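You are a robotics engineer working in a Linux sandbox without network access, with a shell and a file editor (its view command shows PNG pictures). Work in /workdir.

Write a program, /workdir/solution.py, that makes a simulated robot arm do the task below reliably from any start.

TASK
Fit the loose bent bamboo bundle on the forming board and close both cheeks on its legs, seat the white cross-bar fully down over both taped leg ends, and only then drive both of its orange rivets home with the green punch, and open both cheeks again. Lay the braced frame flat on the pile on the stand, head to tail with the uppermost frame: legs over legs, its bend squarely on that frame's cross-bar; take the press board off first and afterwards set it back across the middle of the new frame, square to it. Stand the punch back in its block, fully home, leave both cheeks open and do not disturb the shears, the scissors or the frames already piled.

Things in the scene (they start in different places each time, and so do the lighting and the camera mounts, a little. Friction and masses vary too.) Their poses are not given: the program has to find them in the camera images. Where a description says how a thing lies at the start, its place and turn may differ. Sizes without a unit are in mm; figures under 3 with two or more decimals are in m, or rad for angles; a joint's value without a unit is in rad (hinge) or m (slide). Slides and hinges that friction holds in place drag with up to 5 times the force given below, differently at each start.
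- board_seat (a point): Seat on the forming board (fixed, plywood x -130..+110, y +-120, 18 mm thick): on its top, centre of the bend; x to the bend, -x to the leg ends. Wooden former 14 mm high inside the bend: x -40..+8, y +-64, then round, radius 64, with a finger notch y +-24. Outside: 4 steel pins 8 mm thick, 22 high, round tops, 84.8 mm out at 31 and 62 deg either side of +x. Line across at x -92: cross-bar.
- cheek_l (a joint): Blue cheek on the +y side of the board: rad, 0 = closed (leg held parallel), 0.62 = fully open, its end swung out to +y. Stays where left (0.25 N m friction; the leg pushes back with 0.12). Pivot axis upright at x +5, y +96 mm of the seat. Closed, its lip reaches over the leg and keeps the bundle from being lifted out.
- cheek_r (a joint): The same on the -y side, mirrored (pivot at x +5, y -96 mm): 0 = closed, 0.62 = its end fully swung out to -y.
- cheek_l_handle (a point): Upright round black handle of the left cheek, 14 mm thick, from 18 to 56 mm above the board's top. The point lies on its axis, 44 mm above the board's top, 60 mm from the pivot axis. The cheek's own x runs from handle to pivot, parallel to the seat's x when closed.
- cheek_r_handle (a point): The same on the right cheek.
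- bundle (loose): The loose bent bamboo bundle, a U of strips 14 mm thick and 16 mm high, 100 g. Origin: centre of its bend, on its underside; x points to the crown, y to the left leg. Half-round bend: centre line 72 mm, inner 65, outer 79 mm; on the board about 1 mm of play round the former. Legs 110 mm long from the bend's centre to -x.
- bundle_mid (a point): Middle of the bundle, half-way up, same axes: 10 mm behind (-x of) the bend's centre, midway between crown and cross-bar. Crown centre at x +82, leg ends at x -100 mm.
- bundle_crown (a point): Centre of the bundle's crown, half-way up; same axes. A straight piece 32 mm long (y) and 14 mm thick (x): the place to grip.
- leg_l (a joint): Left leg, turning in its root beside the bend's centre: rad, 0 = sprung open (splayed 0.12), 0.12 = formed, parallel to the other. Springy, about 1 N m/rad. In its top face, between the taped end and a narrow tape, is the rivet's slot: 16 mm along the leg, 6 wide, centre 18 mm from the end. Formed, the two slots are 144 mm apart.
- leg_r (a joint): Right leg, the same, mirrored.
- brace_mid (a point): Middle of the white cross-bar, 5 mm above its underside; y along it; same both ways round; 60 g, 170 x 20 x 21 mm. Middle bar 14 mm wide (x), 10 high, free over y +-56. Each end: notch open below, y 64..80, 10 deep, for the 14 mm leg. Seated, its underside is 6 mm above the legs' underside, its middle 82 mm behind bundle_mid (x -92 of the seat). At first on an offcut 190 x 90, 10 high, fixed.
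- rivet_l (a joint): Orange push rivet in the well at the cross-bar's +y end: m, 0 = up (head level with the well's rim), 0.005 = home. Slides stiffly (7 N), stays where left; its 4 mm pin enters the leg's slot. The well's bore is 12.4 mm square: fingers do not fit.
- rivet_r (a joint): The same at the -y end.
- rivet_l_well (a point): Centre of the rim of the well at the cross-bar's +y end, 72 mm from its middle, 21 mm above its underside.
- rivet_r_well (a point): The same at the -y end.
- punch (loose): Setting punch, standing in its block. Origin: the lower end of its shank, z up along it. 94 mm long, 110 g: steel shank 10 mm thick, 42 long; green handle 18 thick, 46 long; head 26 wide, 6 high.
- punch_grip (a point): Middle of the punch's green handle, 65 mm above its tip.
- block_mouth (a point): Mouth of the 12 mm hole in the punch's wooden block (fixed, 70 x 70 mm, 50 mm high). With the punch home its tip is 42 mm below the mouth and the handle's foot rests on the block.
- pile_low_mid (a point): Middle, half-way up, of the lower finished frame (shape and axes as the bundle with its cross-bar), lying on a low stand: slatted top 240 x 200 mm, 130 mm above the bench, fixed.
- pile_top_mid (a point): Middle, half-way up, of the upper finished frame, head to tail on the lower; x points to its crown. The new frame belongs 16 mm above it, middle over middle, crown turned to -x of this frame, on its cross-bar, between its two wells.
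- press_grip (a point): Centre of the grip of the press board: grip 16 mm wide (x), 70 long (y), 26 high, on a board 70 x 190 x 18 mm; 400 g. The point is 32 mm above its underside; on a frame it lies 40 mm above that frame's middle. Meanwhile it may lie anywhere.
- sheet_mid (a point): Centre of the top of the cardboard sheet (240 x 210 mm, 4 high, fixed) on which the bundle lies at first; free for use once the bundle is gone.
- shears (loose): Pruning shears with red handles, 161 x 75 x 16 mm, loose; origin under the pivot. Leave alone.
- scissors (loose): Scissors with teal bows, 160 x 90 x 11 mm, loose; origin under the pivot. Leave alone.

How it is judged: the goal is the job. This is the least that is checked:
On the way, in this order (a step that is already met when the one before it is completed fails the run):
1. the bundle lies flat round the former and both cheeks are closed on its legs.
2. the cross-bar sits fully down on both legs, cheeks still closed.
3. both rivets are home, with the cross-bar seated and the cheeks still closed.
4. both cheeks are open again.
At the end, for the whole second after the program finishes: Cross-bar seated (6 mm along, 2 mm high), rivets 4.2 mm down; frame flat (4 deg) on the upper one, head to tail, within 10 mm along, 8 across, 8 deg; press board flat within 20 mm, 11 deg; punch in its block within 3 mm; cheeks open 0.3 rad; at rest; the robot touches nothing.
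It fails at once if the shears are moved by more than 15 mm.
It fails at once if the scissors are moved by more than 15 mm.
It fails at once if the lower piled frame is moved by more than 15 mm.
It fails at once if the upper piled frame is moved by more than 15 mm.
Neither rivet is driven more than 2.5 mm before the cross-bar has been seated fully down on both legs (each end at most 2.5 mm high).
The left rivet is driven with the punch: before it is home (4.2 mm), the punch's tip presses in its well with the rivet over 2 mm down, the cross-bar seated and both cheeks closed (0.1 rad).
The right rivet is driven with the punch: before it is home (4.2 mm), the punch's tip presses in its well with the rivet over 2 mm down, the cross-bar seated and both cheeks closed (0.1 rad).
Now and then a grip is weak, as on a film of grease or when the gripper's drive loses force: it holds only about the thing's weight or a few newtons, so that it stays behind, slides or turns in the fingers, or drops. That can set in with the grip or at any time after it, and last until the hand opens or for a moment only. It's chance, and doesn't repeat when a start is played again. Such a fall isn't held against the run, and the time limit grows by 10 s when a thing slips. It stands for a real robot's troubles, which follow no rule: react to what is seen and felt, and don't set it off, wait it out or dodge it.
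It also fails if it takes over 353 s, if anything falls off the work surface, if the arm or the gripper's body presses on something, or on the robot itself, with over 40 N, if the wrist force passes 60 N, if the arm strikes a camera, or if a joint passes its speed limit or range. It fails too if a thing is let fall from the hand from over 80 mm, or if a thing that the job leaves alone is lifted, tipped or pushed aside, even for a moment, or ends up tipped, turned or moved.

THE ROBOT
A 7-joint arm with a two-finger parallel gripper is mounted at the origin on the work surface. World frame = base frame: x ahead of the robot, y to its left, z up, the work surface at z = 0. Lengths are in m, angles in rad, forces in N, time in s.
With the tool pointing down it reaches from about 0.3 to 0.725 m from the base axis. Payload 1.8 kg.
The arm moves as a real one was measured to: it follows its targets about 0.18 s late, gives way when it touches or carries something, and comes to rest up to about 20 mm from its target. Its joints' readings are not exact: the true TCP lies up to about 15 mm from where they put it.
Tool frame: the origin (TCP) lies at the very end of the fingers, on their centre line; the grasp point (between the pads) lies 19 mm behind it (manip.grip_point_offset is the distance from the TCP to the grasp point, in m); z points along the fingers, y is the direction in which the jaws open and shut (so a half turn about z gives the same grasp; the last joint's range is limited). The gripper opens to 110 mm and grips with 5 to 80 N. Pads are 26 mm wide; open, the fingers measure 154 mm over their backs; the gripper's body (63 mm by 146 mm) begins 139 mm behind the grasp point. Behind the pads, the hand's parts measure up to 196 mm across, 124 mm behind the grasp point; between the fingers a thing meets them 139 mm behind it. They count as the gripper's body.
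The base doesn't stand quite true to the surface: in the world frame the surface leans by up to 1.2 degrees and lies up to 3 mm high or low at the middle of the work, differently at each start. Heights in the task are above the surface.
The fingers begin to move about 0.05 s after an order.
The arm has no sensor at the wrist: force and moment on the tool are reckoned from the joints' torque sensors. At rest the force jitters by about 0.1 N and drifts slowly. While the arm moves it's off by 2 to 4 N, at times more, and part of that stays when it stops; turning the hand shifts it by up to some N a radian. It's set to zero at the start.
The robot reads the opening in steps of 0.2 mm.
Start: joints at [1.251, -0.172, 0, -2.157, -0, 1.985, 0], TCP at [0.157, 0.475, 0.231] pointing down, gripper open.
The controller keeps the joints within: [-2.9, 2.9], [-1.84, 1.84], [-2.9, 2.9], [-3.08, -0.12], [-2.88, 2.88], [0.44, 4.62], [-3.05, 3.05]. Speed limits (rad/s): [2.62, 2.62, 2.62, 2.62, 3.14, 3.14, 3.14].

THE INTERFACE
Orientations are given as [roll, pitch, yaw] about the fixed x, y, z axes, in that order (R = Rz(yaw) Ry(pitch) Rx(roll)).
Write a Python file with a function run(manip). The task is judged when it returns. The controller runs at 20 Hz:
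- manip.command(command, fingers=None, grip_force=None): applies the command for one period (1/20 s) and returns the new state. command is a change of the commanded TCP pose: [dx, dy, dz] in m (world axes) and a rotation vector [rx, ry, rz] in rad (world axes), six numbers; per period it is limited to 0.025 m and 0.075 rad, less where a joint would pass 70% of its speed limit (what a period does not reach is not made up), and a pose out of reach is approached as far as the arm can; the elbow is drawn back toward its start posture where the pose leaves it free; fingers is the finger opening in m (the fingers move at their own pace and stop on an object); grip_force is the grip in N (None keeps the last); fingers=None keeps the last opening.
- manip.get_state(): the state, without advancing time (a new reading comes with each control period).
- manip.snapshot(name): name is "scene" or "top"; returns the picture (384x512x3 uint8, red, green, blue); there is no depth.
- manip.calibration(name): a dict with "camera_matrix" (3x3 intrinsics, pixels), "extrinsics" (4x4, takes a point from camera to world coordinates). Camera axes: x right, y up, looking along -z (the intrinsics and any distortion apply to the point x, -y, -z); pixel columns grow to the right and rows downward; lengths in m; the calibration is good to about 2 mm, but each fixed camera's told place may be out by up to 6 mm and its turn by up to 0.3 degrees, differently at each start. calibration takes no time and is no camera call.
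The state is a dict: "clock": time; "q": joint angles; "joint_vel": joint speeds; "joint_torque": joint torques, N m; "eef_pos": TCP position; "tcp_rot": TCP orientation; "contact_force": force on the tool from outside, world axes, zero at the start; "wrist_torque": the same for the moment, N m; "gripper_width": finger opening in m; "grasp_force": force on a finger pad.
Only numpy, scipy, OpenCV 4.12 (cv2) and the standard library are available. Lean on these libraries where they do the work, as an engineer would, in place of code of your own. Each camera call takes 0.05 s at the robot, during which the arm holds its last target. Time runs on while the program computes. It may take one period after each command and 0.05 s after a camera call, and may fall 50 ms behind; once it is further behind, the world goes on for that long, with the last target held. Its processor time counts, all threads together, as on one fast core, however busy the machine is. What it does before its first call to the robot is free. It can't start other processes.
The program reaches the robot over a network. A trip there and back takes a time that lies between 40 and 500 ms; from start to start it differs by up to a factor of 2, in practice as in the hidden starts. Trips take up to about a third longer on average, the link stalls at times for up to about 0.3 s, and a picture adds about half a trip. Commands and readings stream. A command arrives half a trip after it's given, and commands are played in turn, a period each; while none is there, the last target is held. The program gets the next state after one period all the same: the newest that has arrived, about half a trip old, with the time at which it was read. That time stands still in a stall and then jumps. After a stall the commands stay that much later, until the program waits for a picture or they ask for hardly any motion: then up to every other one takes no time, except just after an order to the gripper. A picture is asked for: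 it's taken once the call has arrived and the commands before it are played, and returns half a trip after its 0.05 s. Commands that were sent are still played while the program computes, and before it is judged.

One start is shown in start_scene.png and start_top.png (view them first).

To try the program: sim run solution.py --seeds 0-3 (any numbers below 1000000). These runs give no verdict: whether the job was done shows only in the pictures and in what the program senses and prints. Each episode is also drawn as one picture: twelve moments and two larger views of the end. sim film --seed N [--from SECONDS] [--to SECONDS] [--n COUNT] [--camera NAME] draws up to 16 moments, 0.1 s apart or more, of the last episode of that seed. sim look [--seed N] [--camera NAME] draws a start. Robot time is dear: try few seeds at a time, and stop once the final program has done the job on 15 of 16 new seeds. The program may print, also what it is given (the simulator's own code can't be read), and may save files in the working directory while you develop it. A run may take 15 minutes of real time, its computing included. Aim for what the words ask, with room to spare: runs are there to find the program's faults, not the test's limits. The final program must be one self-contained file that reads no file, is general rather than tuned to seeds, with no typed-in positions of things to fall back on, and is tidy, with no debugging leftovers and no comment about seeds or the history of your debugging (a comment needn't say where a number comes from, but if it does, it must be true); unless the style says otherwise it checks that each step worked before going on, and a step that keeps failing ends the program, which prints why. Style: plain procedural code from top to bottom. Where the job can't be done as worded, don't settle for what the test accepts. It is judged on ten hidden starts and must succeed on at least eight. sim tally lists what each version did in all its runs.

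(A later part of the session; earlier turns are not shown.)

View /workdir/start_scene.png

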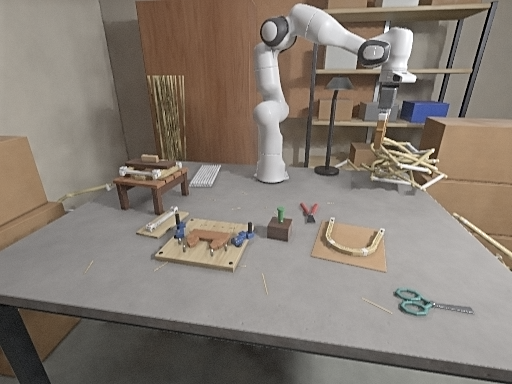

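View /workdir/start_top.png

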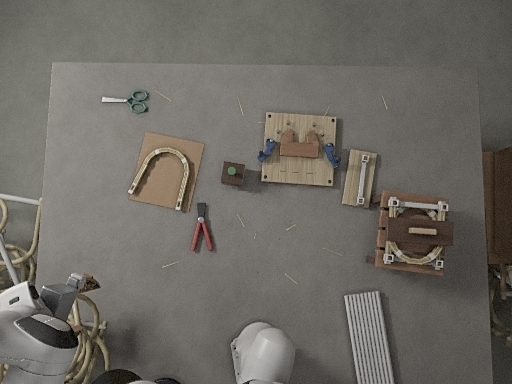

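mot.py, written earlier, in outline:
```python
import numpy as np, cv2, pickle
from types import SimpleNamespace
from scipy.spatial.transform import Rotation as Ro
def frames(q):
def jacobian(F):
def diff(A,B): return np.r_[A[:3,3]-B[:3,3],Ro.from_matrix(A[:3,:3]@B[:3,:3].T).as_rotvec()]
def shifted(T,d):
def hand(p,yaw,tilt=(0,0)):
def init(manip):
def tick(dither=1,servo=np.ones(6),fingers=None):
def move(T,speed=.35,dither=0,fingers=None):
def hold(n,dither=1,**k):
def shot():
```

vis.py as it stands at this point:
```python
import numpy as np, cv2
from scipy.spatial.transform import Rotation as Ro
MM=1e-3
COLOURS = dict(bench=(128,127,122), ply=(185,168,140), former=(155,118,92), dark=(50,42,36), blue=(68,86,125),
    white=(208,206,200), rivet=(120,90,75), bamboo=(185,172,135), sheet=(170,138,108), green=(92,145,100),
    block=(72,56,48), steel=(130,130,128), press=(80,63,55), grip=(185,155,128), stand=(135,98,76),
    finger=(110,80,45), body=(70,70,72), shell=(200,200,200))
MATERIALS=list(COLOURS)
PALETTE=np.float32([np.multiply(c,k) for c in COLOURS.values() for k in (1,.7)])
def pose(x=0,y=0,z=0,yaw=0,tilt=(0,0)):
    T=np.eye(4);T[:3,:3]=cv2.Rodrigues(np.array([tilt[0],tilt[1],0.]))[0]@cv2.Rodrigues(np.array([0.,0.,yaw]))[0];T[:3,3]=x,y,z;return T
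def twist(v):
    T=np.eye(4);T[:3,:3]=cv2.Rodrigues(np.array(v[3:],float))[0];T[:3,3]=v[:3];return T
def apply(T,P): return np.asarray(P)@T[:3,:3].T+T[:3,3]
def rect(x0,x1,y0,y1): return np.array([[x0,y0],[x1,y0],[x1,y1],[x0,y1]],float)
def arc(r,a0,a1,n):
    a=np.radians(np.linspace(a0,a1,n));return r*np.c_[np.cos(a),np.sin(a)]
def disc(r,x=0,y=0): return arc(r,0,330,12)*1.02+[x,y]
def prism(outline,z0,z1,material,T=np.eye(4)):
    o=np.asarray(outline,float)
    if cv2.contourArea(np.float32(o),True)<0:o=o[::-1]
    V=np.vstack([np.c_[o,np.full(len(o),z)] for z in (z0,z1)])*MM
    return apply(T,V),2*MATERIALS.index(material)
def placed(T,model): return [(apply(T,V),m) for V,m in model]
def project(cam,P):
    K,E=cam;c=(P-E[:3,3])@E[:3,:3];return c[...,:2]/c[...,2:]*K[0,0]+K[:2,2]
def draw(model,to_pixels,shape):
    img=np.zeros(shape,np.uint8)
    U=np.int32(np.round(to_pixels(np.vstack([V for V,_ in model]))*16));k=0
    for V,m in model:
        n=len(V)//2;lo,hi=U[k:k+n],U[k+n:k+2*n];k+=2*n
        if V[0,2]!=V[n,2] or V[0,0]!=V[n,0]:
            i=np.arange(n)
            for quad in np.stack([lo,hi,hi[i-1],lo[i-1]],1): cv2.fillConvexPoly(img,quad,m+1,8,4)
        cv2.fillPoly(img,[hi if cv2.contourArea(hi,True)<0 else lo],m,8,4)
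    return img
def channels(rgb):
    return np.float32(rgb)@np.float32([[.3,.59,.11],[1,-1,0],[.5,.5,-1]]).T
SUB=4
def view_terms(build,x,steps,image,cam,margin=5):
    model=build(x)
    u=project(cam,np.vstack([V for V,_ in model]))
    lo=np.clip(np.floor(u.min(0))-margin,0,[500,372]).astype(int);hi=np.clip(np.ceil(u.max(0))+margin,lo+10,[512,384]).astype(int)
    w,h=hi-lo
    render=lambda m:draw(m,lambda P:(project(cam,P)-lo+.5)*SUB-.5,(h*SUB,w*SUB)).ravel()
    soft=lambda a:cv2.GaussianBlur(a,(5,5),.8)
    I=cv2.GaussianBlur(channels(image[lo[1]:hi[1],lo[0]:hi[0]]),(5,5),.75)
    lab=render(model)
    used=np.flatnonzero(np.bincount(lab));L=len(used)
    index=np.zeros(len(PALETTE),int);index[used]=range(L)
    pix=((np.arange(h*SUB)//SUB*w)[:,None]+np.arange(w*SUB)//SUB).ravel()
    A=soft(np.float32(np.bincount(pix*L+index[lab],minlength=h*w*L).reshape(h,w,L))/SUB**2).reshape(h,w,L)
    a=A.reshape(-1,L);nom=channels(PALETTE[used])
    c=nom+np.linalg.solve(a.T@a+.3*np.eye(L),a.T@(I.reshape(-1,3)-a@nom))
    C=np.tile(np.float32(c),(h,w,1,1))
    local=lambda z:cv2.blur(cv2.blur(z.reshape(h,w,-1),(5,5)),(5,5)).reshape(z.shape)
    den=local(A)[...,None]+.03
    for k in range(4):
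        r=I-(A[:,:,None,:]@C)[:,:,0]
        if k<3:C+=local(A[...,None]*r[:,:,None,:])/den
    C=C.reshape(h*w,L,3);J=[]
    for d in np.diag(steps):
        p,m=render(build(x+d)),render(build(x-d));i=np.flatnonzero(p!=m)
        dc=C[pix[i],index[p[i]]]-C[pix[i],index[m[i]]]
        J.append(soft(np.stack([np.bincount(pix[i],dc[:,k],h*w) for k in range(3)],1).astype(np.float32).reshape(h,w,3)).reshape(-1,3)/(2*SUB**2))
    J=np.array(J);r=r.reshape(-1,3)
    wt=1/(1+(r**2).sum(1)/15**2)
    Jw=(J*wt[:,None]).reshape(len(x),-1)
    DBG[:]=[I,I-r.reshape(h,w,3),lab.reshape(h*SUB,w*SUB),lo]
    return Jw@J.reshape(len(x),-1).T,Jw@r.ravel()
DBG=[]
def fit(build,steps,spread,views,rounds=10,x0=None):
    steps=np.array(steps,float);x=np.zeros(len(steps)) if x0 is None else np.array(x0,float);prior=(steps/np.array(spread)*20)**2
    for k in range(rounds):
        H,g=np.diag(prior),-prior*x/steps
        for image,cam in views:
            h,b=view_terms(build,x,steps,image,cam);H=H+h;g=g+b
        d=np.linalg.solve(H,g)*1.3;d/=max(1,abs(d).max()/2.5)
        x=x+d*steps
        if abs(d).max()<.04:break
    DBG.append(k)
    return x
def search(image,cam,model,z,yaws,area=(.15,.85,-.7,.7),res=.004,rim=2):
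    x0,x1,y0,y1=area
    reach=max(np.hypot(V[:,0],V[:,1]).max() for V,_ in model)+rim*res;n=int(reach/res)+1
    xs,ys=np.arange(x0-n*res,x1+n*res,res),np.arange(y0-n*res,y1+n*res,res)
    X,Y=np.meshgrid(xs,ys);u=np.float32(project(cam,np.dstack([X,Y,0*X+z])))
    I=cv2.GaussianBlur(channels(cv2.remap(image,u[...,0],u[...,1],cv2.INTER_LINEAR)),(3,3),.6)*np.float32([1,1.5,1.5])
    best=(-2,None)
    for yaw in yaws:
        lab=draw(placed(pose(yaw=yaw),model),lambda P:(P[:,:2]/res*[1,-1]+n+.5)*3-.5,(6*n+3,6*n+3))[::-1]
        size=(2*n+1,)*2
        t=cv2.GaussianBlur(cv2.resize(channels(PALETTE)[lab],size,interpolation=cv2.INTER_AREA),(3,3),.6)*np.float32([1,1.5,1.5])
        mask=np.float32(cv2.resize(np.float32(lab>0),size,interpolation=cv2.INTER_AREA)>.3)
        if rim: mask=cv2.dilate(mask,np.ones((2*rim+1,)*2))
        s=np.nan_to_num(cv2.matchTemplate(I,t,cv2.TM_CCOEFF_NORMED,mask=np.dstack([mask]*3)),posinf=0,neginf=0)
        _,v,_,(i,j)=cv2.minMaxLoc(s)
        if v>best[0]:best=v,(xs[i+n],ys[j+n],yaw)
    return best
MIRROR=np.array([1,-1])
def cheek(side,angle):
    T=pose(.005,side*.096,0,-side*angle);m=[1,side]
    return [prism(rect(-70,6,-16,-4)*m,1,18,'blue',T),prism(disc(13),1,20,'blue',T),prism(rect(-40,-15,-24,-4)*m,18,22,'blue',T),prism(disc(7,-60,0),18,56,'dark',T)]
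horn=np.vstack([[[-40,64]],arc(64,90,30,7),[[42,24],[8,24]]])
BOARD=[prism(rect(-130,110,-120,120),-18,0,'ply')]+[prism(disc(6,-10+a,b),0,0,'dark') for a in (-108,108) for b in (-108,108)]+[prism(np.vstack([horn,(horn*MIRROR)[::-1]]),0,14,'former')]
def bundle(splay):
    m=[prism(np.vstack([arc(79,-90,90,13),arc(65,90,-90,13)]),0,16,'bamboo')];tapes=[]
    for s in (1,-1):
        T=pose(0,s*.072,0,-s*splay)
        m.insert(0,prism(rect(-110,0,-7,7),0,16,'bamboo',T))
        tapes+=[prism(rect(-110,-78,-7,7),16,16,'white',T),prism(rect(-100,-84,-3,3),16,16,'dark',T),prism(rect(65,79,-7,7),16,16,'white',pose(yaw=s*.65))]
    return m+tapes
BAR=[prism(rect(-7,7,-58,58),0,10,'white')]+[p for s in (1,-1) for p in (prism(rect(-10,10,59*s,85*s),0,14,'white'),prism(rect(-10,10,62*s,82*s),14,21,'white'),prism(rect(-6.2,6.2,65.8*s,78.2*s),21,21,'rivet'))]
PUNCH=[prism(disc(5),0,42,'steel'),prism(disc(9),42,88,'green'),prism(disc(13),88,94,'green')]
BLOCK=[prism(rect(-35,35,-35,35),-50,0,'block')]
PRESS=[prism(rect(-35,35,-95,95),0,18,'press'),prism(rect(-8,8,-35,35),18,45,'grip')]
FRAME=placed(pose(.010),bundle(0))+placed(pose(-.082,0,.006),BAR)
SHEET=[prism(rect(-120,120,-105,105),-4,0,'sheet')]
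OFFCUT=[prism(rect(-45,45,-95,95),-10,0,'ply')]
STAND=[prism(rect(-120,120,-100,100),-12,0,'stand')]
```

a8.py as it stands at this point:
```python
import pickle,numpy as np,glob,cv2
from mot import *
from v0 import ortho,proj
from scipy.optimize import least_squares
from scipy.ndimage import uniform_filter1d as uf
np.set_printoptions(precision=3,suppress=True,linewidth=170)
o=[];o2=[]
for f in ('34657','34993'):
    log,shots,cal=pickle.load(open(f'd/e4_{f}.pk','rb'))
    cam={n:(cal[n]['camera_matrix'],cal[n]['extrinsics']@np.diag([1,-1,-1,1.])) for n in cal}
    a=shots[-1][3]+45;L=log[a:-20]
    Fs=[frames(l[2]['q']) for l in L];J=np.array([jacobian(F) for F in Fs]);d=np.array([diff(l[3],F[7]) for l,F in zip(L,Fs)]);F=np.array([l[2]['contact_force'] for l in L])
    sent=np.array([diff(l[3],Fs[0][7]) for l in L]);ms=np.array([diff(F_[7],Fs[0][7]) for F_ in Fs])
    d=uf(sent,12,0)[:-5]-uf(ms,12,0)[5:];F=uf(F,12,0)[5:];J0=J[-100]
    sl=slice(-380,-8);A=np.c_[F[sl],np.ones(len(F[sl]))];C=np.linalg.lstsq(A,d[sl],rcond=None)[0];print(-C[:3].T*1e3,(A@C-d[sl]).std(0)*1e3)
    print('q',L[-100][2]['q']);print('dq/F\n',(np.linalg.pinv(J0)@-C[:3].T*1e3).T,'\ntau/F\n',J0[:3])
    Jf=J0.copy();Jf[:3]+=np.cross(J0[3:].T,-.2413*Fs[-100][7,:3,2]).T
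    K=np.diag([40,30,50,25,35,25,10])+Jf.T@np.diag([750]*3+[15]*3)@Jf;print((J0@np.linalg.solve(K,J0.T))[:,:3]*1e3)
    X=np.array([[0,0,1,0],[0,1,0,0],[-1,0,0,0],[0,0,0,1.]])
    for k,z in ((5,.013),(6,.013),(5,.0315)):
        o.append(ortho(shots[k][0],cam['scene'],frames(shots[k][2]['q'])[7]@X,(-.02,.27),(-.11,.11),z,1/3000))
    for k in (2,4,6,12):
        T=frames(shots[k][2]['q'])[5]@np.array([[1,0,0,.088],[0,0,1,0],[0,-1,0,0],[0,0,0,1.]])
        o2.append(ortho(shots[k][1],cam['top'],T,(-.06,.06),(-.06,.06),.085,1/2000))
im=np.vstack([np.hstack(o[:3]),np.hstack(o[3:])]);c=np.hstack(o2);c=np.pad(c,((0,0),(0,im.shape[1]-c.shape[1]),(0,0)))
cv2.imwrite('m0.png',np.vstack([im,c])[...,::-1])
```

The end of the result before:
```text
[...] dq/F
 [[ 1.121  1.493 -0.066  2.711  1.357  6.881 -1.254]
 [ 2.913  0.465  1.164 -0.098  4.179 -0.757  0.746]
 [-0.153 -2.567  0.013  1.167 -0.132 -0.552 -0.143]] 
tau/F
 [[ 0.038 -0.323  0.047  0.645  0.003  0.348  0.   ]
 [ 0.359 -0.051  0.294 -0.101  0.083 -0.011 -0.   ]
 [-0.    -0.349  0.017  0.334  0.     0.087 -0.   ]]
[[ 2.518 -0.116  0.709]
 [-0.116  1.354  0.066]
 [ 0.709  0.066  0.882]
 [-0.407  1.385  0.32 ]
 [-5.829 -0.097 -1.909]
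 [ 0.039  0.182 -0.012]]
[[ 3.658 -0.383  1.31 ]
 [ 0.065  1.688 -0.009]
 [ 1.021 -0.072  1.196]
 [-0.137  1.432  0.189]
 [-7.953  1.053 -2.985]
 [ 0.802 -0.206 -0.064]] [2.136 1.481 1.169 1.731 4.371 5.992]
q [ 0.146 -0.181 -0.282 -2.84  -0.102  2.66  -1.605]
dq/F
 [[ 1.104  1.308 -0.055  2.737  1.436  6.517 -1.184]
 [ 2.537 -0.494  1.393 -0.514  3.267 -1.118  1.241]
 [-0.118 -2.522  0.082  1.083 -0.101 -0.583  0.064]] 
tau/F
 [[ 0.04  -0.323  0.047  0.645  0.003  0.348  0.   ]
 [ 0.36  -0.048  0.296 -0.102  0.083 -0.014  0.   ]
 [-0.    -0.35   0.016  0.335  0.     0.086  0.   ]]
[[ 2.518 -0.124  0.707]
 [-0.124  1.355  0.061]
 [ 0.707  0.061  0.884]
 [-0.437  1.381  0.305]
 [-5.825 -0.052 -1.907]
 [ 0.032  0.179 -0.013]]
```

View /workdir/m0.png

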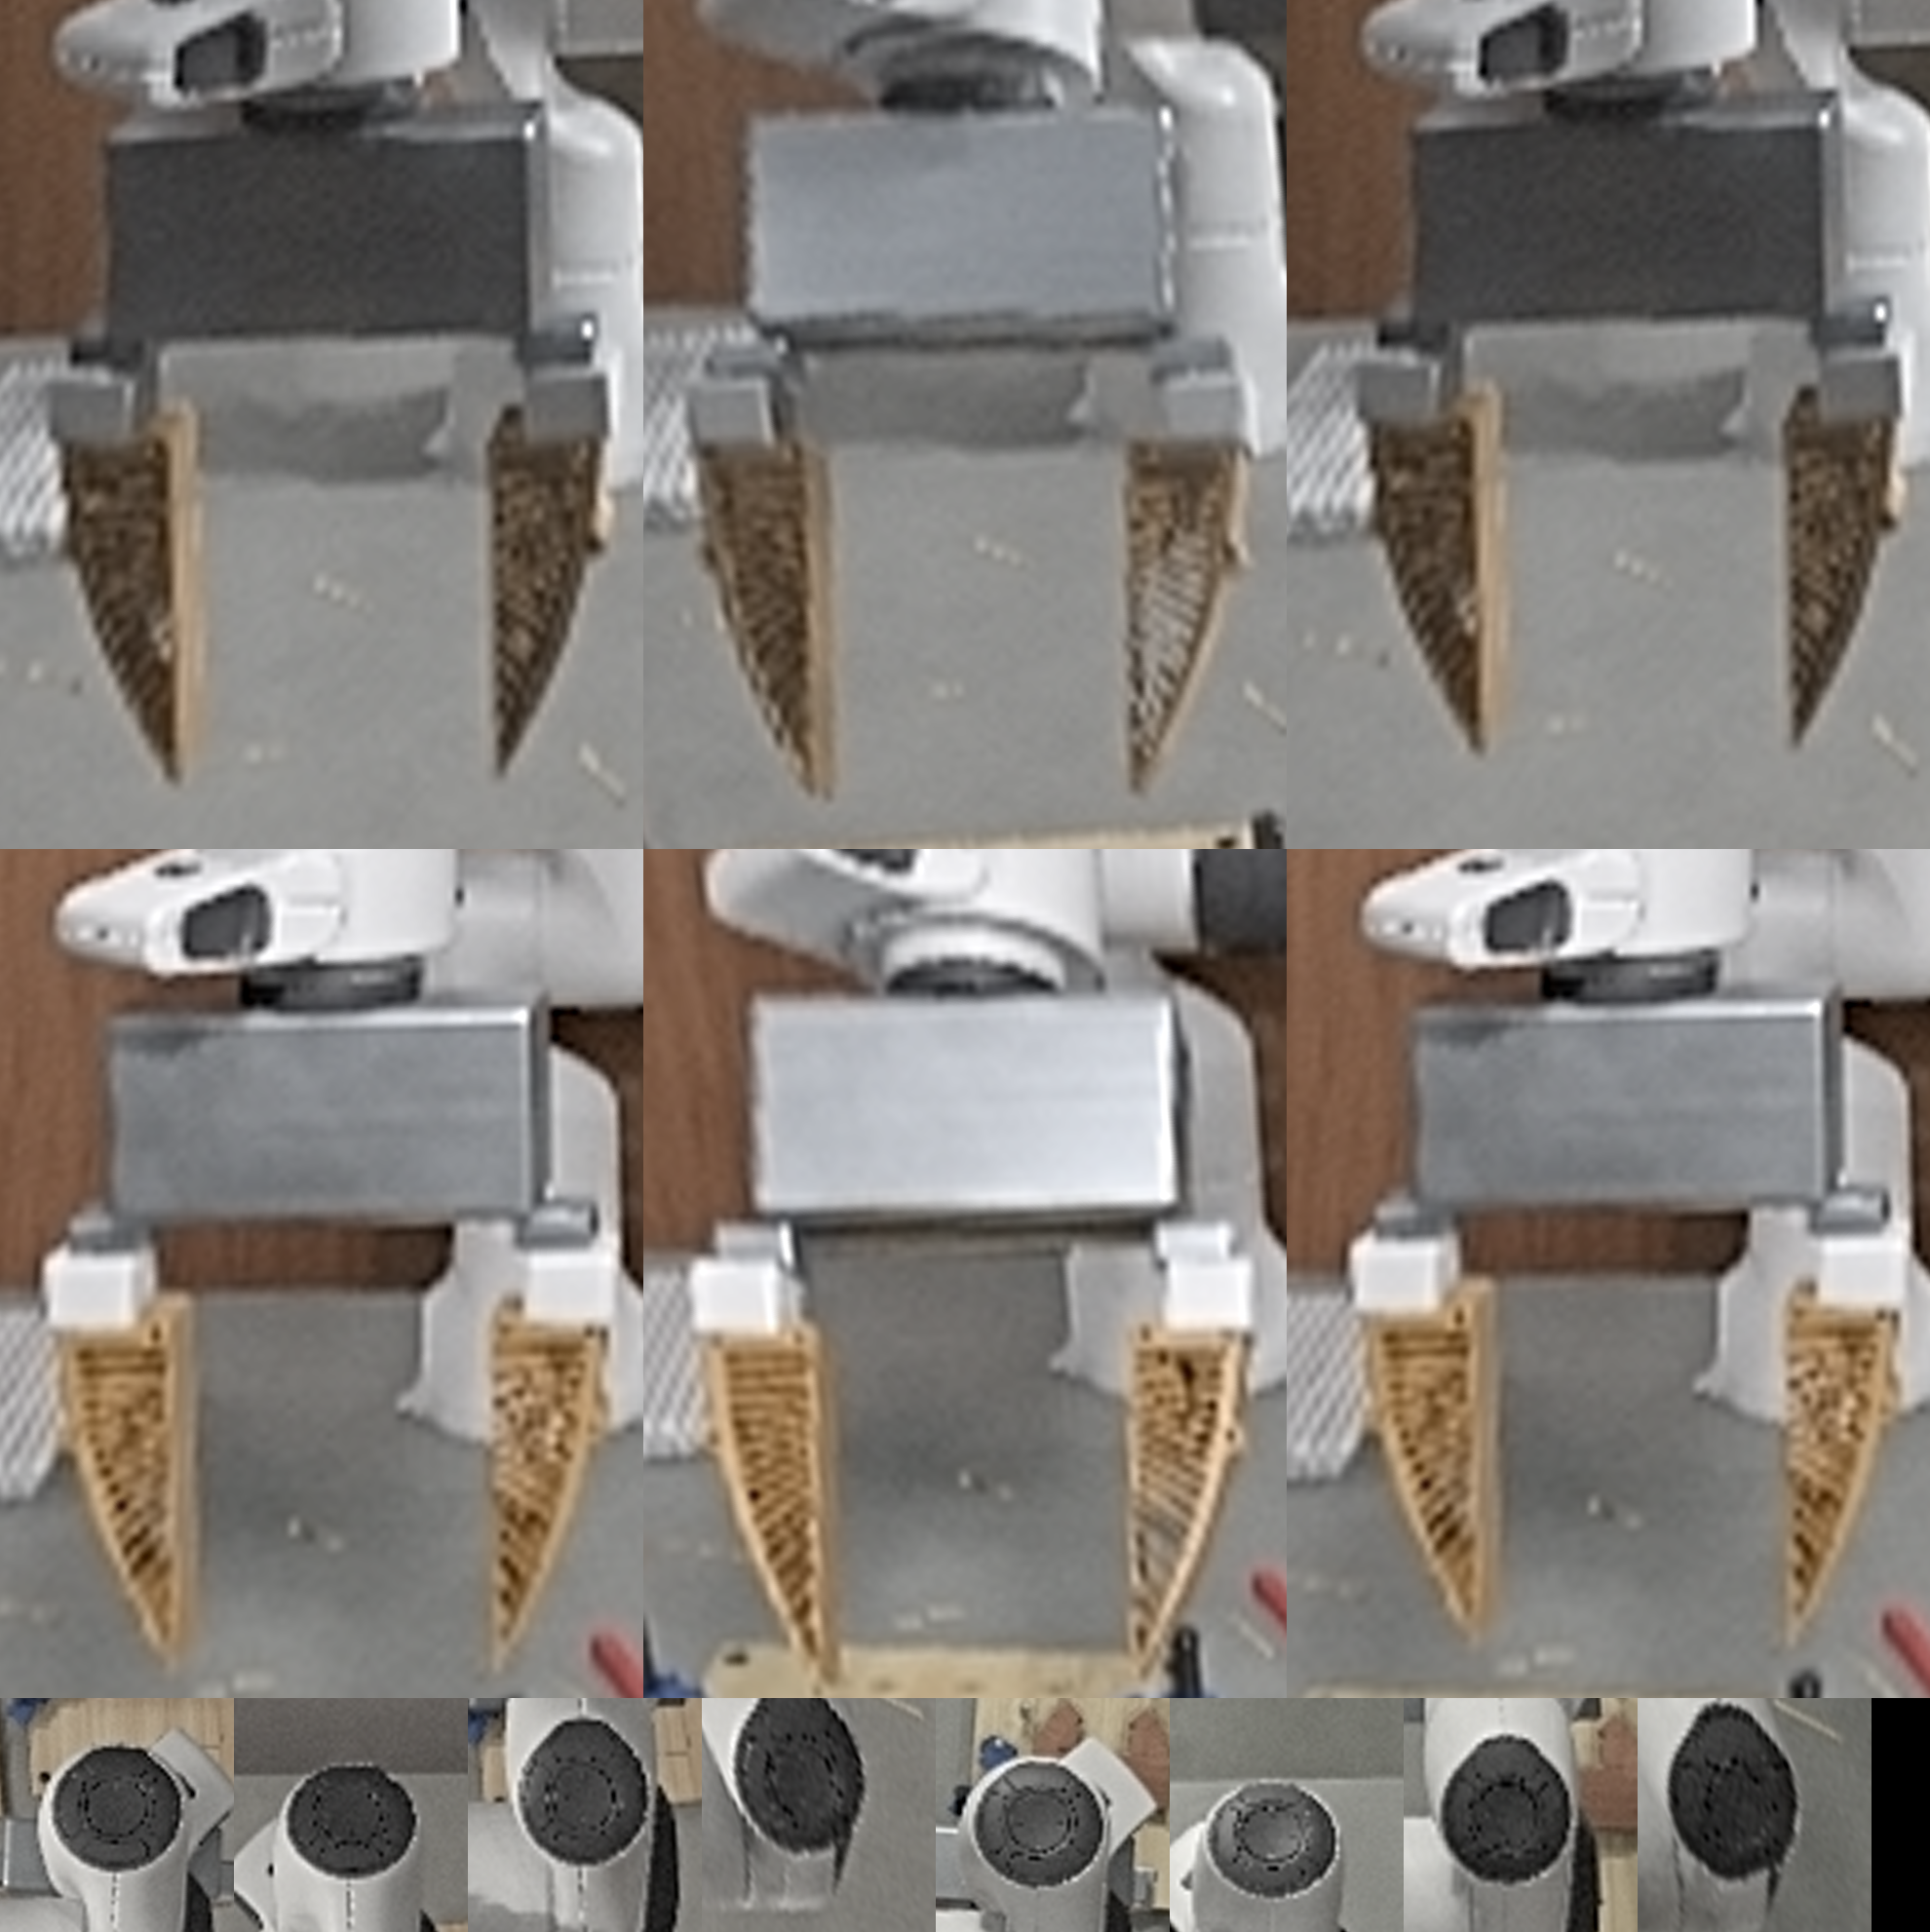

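```bash
cd /workdir; python3 - <<'E'
s=open('vis.py').read()
s=s[:s.index('MIRROR=')]+'''MIRROR=np.array([1,-1])
def cheek(side,angle,g=(-60,0)):
    T=pose(.005,side*.096,0,-side*angle);m=[1,side]
    return [prism(disc(12),0,3,'dark',T),prism(np.array([[4,-17],[4,8],[-16,8],[-18,-5],[-50,-5],[-50,6],[-70,6],[-72,-17]])*m,1,18,'blue',T),prism(rect(-46,-26,-22,-5)*m,18,22,'blue',T),prism(disc(7,g[0],g[1]*side),18,56,'dark',T)]
horn=np.vstack([[[-40,64]],arc(64,90,32,6),[[40,23],[8,24]]])
BOARD=[prism(rect(-130,110,-120,120),-18,0,'ply')]+[prism(disc(5.5,-10+a,b),0,0,'dark') for a in (-105,105) for b in (-107,107)]+[prism(np.vstack([horn,(horn*MIRROR)[::-1]]),0,14,'former')]
def bundle(splay):
    m=[prism(np.vstack([arc(80.5,-90,90,8),arc(66,90,-90,8)]),0,16,'bamboo')];tapes=[]
    for s in (1,-1):
        T=pose(0,s*.072,0,-s*splay)
        m.insert(0,prism(rect(-110,0,-7,7),0,16,'bamboo',T))
        tapes+=[prism(rect(-110,-75,-7,7),16,16,'white',T),prism(rect(-100,-84,-3,3),16,16,'dark',T),prism(rect(64,79,-7,7),16,16,'white',pose(yaw=s*.75))]
    return m+tapes
BAR=[prism(rect(-7,7,-58,58),0,10,'white')]+[p for s in (1,-1) for p in (prism(rect(-10,10,58*s,85*s),0,13,'white'),prism(rect(-10,10,62*s,82*s),13,21,'white'),prism(rect(-6.2,6.2,65.8*s,78.2*s),21,21,'rivet'))]
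PUNCH=[prism(disc(5),0,42,'steel'),prism(disc(9),42,88,'green'),prism(disc(13),88,94,'green')]
BLOCK=[prism(rect(-35,35,-35,35),-50,0,'block')]
PRESS=[prism(rect(-35,35,-95,95),0,18,'press'),prism(rect(-8,8,-35,35),18,45,'grip')]
FRAME=placed(pose(.010),bundle(0))+placed(pose(-.082,0,.006),BAR)
SHEET=[prism(rect(-120,120,-105,105),-4,0,'sheet')]
OFFCUT=[prism(rect(-45,45,-95,95),-10,0,'ply')]
STAND=[prism(rect(-120,120,-100,100),-12,0,'stand')]
SIDEWAYS=np.array([[0,0,1,0],[1,0,0,0],[0,1,0,0],[0,0,0,1.]])
FG=np.array([0,0,2,15,26,34,39,13,120.])
def finger(side,width,g=FG):
    o=np.array([[g[0],-g[8]],[g[1],0],[g[2],0],[g[3],-28],[g[4],-56],[g[5],-85],[g[6],-g[8]]])+[width/2/MM,0]
    return [prism(o*[side,1],-g[7],g[7],'finger',SIDEWAYS)]
'''
s=s.replace("if V[0,2]!=V[n,2] or V[0,0]!=V[n,0]:","if (V[0]!=V[n]).any():")
open('vis.py','w').write(s)
E
cat > t3.py <<'E'
from vis import *
import vis
from mot import frames,shifted
import pickle,sys
from scipy.optimize import least_squares
np.set_printoptions(precision=2,suppress=True,linewidth=170)
def coarse(image,cam,model,r=9):
    u=project(cam,np.vstack([V for V,_ in model]));lo=np.floor(u.min(0)).astype(int)-3;hi=np.ceil(u.max(0)).astype(int)+3
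    t=np.float32(draw(model,lambda P:project(cam,P)-lo,tuple((hi-lo)[::-1]))>0)
    c=np.float32(image[lo[1]-r:hi[1]+r,lo[0]-r:hi[0]+r]);o=np.clip((c[...,0]-c[...,2])/(c.sum(2)+30),0,.2)
    _,v,_,p=cv2.minMaxLoc(cv2.matchTemplate(o,t,cv2.TM_CCOEFF_NORMED));return np.array(p)-r,v
def shift_fit(image,cam,model,P,d0=(0,0)):
    K,E=cam;sc=((P-E[:3,3])@E[:3,2])/K[0,0]
    mv=lambda x:E[:3,:2]@(x+d0)*sc
    x=fit(lambda x:[(V+mv(x),m) for V,m in model],[.4,.4],[5,5],[(image,cam)],12)
    return project(cam,P+mv(x))
def cams(c0,x): return {n:(c0[n][0],shifted(c0[n][1],x[7+6*i:13+6*i])) for i,n in enumerate(('scene','top'))}
def solve(obs,c0,shots):
    def res(x,w=1):
        c=cams(c0,x);T=[frames(s[2]['q']+x[:7])[7] for s in shots]
        return np.array([project(c[n],apply(T[k],p))-u for n,k,p,u in obs])
    sig=np.r_[[.01]*7,([.004]*3+[.003]*3)*2]
    r=least_squares(lambda x:np.r_[res(x).ravel()/.25,x/sig],np.zeros(19),x_scale=sig,loss='soft_l1');return r.x,res(r.x)
GOOD=[('scene',k) for k in (2,3,4,5,6,7,9,10,12,13)]+[('top',k) for k in (9,10,12)]
if __name__=='__main__':
  data=[]
  for f in ('34657','34993'):
    log,shots,cal=pickle.load(open(f'd/e4_{f}.pk','rb'))
    c0={n:(cal[n]['camera_matrix'],cal[n]['extrinsics']@np.diag([1,-1,-1,1.])) for n in cal}
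    data.append([shots,c0,np.zeros(19)])
  g=FG.copy();out=[]
  for it in range(4):
    HH=np.eye(9)*100;gg=np.zeros(9)
    for D in data:
        shots,c0,x=D;c=cams(c0,x);obs=[]
        for n,k in GOOD:
            im=shots[k][n=='top'];T=frames(shots[k][2]['q']+x[:7])[7];w=shots[k][2]['gripper_width']
            def both(T,g):
                order=sorted((1,-1),key=lambda s:-np.linalg.norm(apply(T,[0,s*.05,0])-c[n][1][:3,3]))
                return placed(T,finger(order[0],w,g)+finger(order[1],w,g))
            m=both(T,g);d0=coarse(im,c[n],m)[0] if it==0 else (0,0)
            p=np.array([0,0,-.06]);u=shift_fit(im,c[n],m,apply(T,p),d0);obs.append((n,k,p,u))
            if it==3:
                I,M,lab,lo=DBG[:4];a=cv2.resize(im[lo[1]:lo[1]+I.shape[0],lo[0]:lo[0]+I.shape[1]],None,fx=4,fy=4,interpolation=cv2.INTER_CUBIC)
                a[(cv2.morphologyEx(lab,cv2.MORPH_GRADIENT,np.ones((2,2)))>0)&(np.indices(lab.shape).sum(0)%3==0)]=0,255,0;o=np.zeros((280,280,3),np.uint8);a=a[:280,:280];o[:a.shape[0],:a.shape[1]]=a;out.append(o)
            if it:
                h,b=view_terms(lambda z:both(T,z),g,np.full(9,1.2),im,c[n]);HH+=h;gg+=b
        D[2],r=solve(obs,c0,shots);print(D[2]*1e3,r.std());
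        if it==3:print(r.T)
    g=g+np.linalg.solve(HH,gg)*1.2*1.5;print('g',g)
  out+=[0*out[0]]*2
  cv2.imwrite('m0.png',np.vstack([np.hstack(out[i*7:i*7+7]) for i in range(4)])[...,::-1])
E
python3 t3.py
```

View /workdir/m0.png

```text
[ -4.04  15.7   -2.22  -2.65  13.06 -12.07   0.    15.44   0.87  -0.73  -1.55  -4.53  -0.25  -2.34  -1.96   0.83  -1.35   2.34   0.66] 3.054328876061115
[-1.63  1.4   0.51 -4.38  9.92 -8.21  0.    4.11 -0.27 10.97 -1.55  2.29 -0.57  8.98 -1.17  0.53 -1.94 -1.32  1.63] 3.3850719322372536
g [  0.   0.   2.  15.  26.  34.  39.  13. 120.]
[-1.53  3.89 -0.6  -0.93 13.37 -4.81  0.    0.04 -0.81 -1.22 -1.69 -2.01  0.38  0.13 -1.16  0.31 -1.07  0.4   0.59] 0.31993041875353945
[  0.63   7.27   1.11 -13.43  10.36  -4.79  -0.     0.53   1.09   3.47  -0.33   1.97  -0.18   2.24  -4.83   1.76  -1.92  -0.92   0.  ] 0.413115147687865
g [  0.57   0.71   2.22  15.08  26.28  34.51  39.07  13.04 120.18]
[-2.2   8.66 -0.13 -5.97 13.54 -9.85  0.    3.56  0.3  -2.09 -0.26 -5.54  0.41 -2.77 -1.79  0.78 -0.81  2.    0.13] 0.2040821239836533
[ -0.52   8.88   2.05  -9.11  15.48 -10.45   0.    -0.93   1.59   2.97  -0.96   1.73  -0.48   1.14  -6.35   3.09  -1.77  -0.19   0.01] 0.39189215390797333
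g [  0.65   0.74   1.33  14.46  25.94  34.75  38.86  12.99 120.15]
[-2.06  6.12  0.07 -0.67 12.59 -7.08 -0.    1.13 -0.74 -1.49 -0.38 -3.03  0.6  -0.33 -1.27  0.48 -0.98  0.66  0.48] 0.19912395263625962
[[-0.11 -0.07  0.1   0.06 -0.08 -0.05 -0.08  0.04  0.17  0.02 -0.   -0.03  0.05]
 [-0.1   0.69  0.37 -0.34  0.06 -0.13  0.1  -0.35  0.01  0.07 -0.15 -0.02  0.2 ]]
[ -0.53   7.68   1.12  -9.46  16.57 -11.64   0.    -0.2    1.23   3.39  -0.11   1.83  -0.19   0.92  -6.45   2.49  -1.93  -0.11   0.01] 0.3775695485327726
[[ 0.13 -0.29 -0.06  0.18  0.49 -0.99 -0.27  0.67 -0.25  0.16  0.04  0.12 -0.14]
 [-0.06  0.62  0.59 -0.57 -0.14  0.31 -0.24  0.19 -0.21 -0.11 -0.53  0.03  0.32]]
g [  0.87   0.92   1.4   14.59  26.11  35.03  39.02  12.96 120.02]
```

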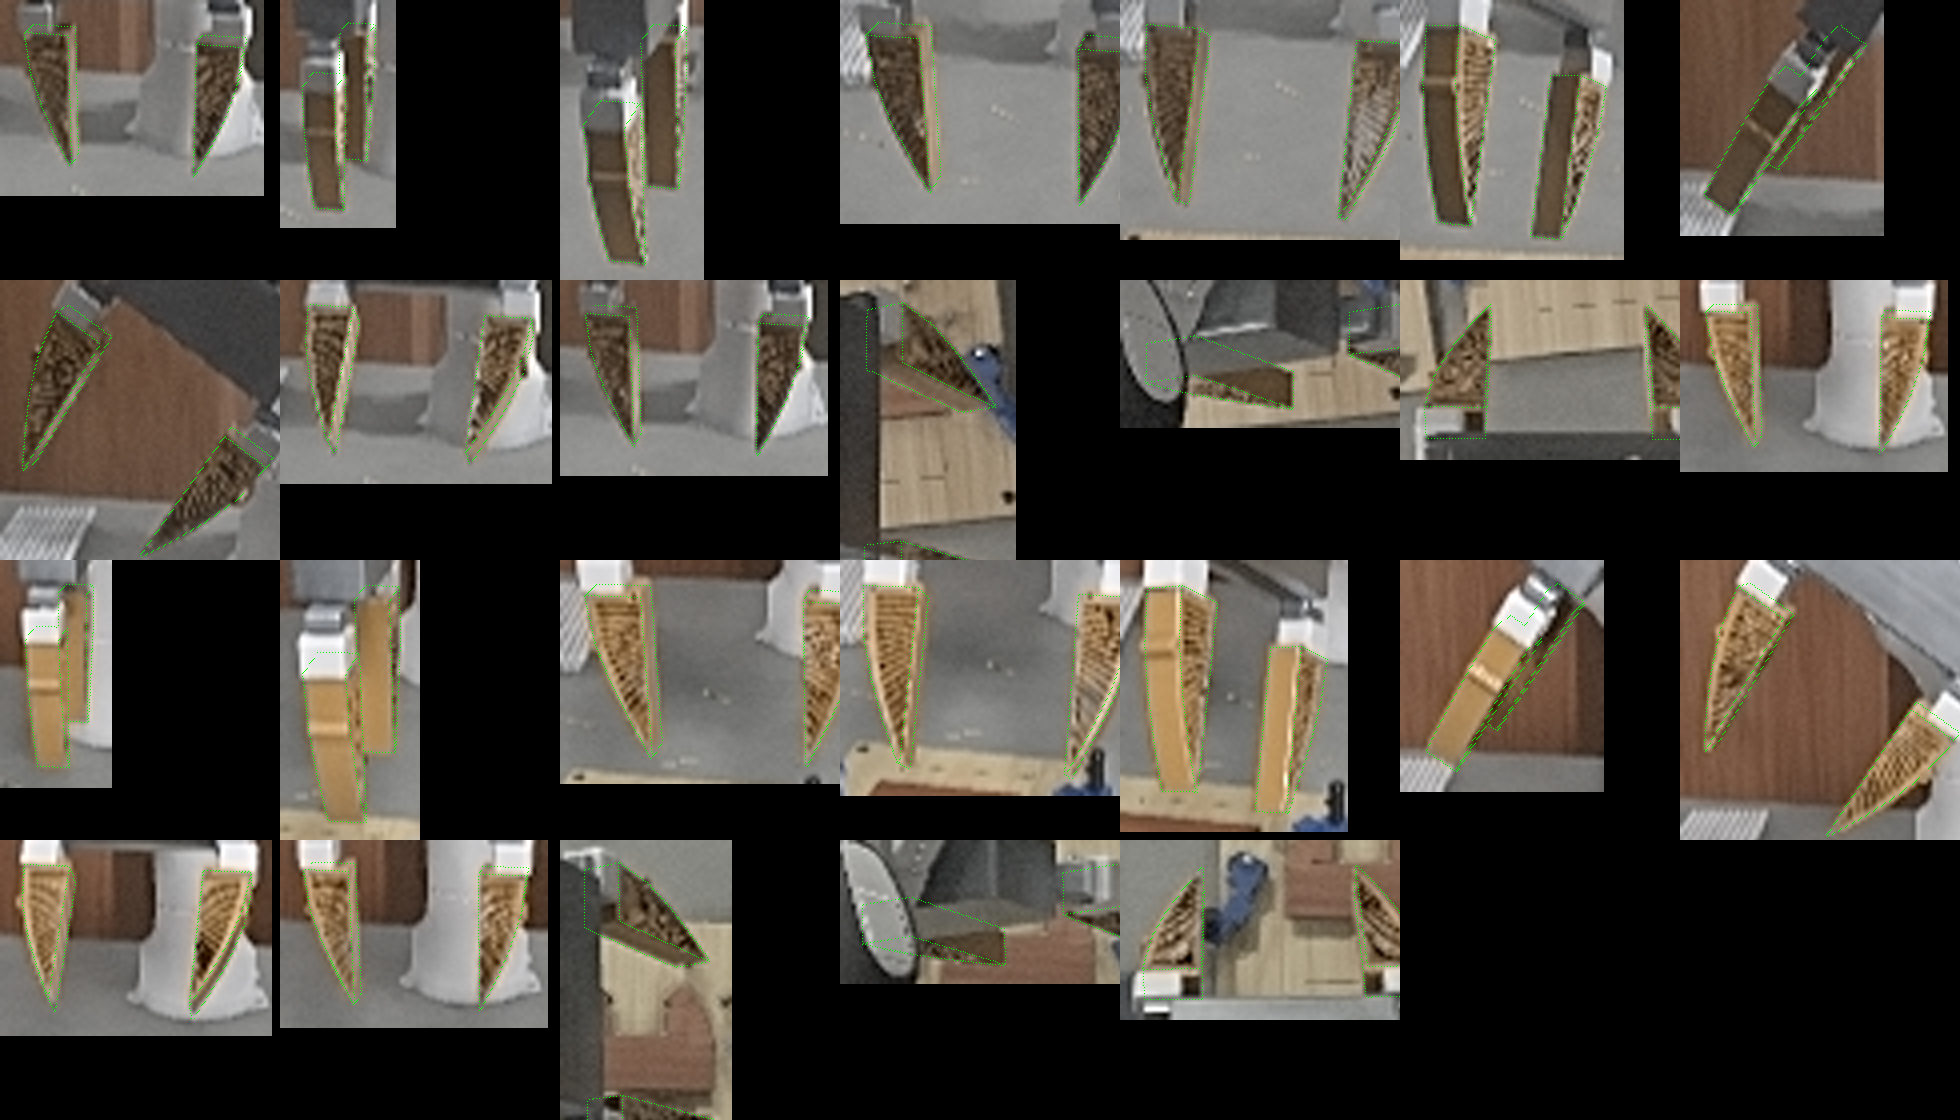

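```bash
cd /workdir; python3 - <<'E'
s=open('vis.py').read()
s=s[:s.index('FG=')]+'''FG=np.array([.5,.7,1.8,14.6,26,35,39,13,120.,3,3,73,31.5,158,230,12,42,15,140])
def fingers(T,width,eye,g=FG):
    e=apply(np.linalg.inv(T),eye);model=[];near=1 if e[1]>0 else -1;face=np.sign(e[0])*g[7];w=width/2/MM
    for side in (-near,near):
        o=np.array([[g[0],-g[8]],[g[1],0],[g[2],0],[g[3],-28],[g[4],-56],[g[5],-85],[g[6],-g[8]]])+[w,0]
        i=np.array([[g[0]+g[9],-g[8]],[g[1]+g[9],-12],[g[3]-g[10],-28],[g[4]-g[10],-56],[g[5]-g[10],-85],[g[6]-g[10],-g[8]]])+[w,0]
        ribs=prism(i*[side,1],face,face,'ribs',SIDEWAYS)
        model+=[prism(o*[side,1],-g[7],g[7],'finger',SIDEWAYS),ribs,prism(rect(w+g[15],w+g[16],-g[18],-g[8]+4)*[side,1],-g[17],g[17],'steel',SIDEWAYS)]
    return placed(T,model)
def body(T,g=FG): return placed(T,[prism(rect(-g[11],g[11],-g[14],-g[13]),-g[12],g[12],'body',SIDEWAYS)])
LUM=[1]
'''
s=s.replace("finger=(110,80,45),","finger=(160,120,70),ribs=(110,80,45),").replace("[[.3,.59,.11],[1,-1,0]","[np.array([.3,.59,.11])*LUM[0],[1,-1,0]")
open('vis.py','w').write(s)
s=open('t3.py').read()
s=s[:s.index("  g=FG.copy()")]+'''  g=FG.copy();out=[];N=len(g);lum=float(sys.argv[1])
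  for it in range(6):
    HH=np.eye(N)*100;gg=np.zeros(N)
    for D in data:
        shots,c0,x=D;c=cams(c0,x);obs=[]
        for n,k in GOOD:
            im=shots[k][n=='top'];T=frames(shots[k][2]['q']+x[:7])[7];w=shots[k][2]['gripper_width']
            for part,p,mk in ((0,[0,0,-.06],lambda g:fingers(T,w,c[n][1][:3,3],g)),(1,[0,0,-.194],lambda g:body(T,g))):
              if part and (it<2 or n=='top'):continue
              m=mk(g);d0=coarse(im,c[n],m[::3])[0] if it==0 else (0,0);LUM[0]=1 if part else lum
              u=shift_fit(im,c[n],m,apply(T,p),d0);obs.append((n,k,p,u))
              if it>1:
                h,b=view_terms(mk,g,np.full(N,1.2),im,c[n]);HH+=h;gg+=b
        D[2],r=solve(obs,c0,shots)
        if it==5:
            print(D[2]*1e3,r.std());b=np.array([o[2][2]<-.1 for o in obs]);print(r[~b].T);print(r[b].T)
    g=g+np.linalg.solve(HH,gg)*1.2*1.5
  print('g',g)
'''
open('t3.py','w').write(s)
E
export OMP_NUM_THREADS=1 OPENBLAS_NUM_THREADS=1; for l in 1 .5 .15; do python3 t3.py $l > o$l.txt & done; wait; cat o1.txt o.5.txt o.15.txt
```

```text
[-0.23  3.24 -2.52 -7.75  9.21 -3.72 -0.    4.43  0.81 -2.6  -2.99 -2.42  1.44 -1.17 -3.01 -0.4  -0.9   0.03 -1.22] 0.5708024469597178
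[[-0.17 -0.01 -0.06  0.04  0.05 -0.06 -0.18 -0.53 -0.05  0.01  0.53 -0.13 -0.1 ]
 [-0.72  0.48  0.19  0.01  0.07 -0.25  0.    0.32  0.28 -0.17  0.41 -0.03 -0.28]]
[[-0.04  1.47  1.71 -0.11 -0.8   0.25  1.56  0.07 -0.16  0.05]
 [ 0.83 -1.01 -0.53  0.72  0.01 -0.64  0.18 -0.22 -1.24  0.59]]
[ -2.41   7.31   2.86 -19.21  12.38 -10.18   0.     5.46   1.55   0.38   6.38   0.54   1.44  -0.38  -7.59  -0.08  -1.78  -0.42  -1.33] 0.6069732079274979
[[ 0.16 -0.06 -0.02  0.2  -0.   -0.05 -0.77 -0.23 -0.04  0.02  0.35 -0.07 -0.12]
 [-0.1   0.22  0.25  0.07 -0.55  0.22  0.42  0.37 -0.25 -0.09  0.19  0.03 -0.29]]
[[ 0.15  1.59  0.92  0.08 -0.29  1.23 -0.76 -0.06 -0.   -0.26]
 [ 0.22 -0.35 -1.9   0.2  -1.01  0.05 -1.35  0.27 -1.59  0.55]]
g [  0.19   0.6    1.39  16.38  27.6   35.9   38.73  12.77 120.9    2.52   3.85  71.87  27.49 157.66 230.72  12.68  41.97  13.96 141.78]
[-0.41  3.74 -2.52 -7.59  9.4  -4.13 -0.    5.25  0.7  -2.47 -2.09 -2.29  1.53 -1.16 -3.01 -0.28 -0.91  0.06 -1.15] 0.5360004859951971
[[-0.16 -0.01 -0.04  0.02  0.06 -0.06 -0.11 -0.44 -0.08  0.02  0.53 -0.13 -0.1 ]
 [-0.39  0.48  0.18  0.08  0.   -0.28  0.01  0.25  0.33 -0.19  0.46 -0.05 -0.23]]
[[-0.01  1.55  1.81 -0.07 -0.8   0.27  0.83 -0.03 -0.15  0.05]
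 [ 0.89 -0.98 -0.46  0.81  0.05 -0.35 -0.07 -0.02 -1.23  0.68]]
[ -1.63   8.7    2.19 -16.82  12.03  -9.07  -0.     4.98   1.39   0.49   5.55   0.54   1.33   0.27  -7.39  -0.01  -1.89  -0.76  -1.19] 0.5701540695414318
[[ 0.18 -0.07  0.    0.14 -0.01 -0.04 -0.56 -0.19 -0.04  0.03  0.32 -0.09 -0.09]
 [-0.06  0.05  0.17  0.15 -0.4   0.1   0.25  0.33 -0.09 -0.03  0.11  0.06 -0.25]]
[[ 0.1   1.62  0.26  0.1  -0.25  1.29 -0.66 -0.04 -0.01 -0.28]
 [ 0.19 -0.33 -1.8   0.24 -0.96  0.07 -1.31  0.22 -1.64  0.56]]
g [  0.21   0.62   1.38  16.49  27.4   36.2   38.41  12.73 120.9    2.25   3.56  71.77  27.65 157.62 230.58  12.71  42.15  13.92 142.  ]
[-1.04  3.01 -1.26 -6.86  9.29 -5.98  0.    4.09  0.76 -2.38 -2.41 -2.37  1.28 -1.09 -2.59 -0.25 -0.83  0.1  -1.01] 0.5443576596336498
[[-0.1   0.    0.02 -0.03 -0.   -0.02 -0.15 -0.45 -0.02  0.03  0.39 -0.13 -0.08]
 [-0.14  0.4   0.06  0.01 -0.12  0.1  -0.08  0.22  0.04 -0.09  0.44 -0.07 -0.19]]
[[-0.05  1.4   1.68 -0.08 -0.73  0.2   1.61  0.03 -0.17 -0.02]
 [ 0.75 -1.02 -0.53  0.65  0.09 -0.85  0.34 -0.28 -1.13  0.61]]
[  3.82  10.    -2.5  -10.93  11.19  -8.55  -0.     2.21   1.17   1.15   2.04   0.77   0.49   2.09  -5.84  -0.24  -2.22  -1.86  -0.84] 0.5702989521090298
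[[ 0.08 -0.02  0.05  0.07  0.04  0.02 -0.68 -0.14  0.05  0.02  0.62 -0.34  0.  ]
 [-0.02 -0.01 -0.04 -0.01  0.04  0.06  0.11  0.18 -0.02  0.02  0.24 -0.02 -0.25]]
[[-0.02  1.4  -0.34  0.11 -0.28  1.16  1.85 -0.16 -0.03 -0.41]
 [ 0.11 -0.22 -1.66  0.25 -0.82  0.06  0.19 -0.09 -1.7   0.41]]
g [  0.3    0.57   1.05  16.05  26.72  36.37  38.03  12.69 120.94   1.06   1.64  71.72  27.15 157.72 230.63  12.6   41.97  14.35 141.9 ]
```

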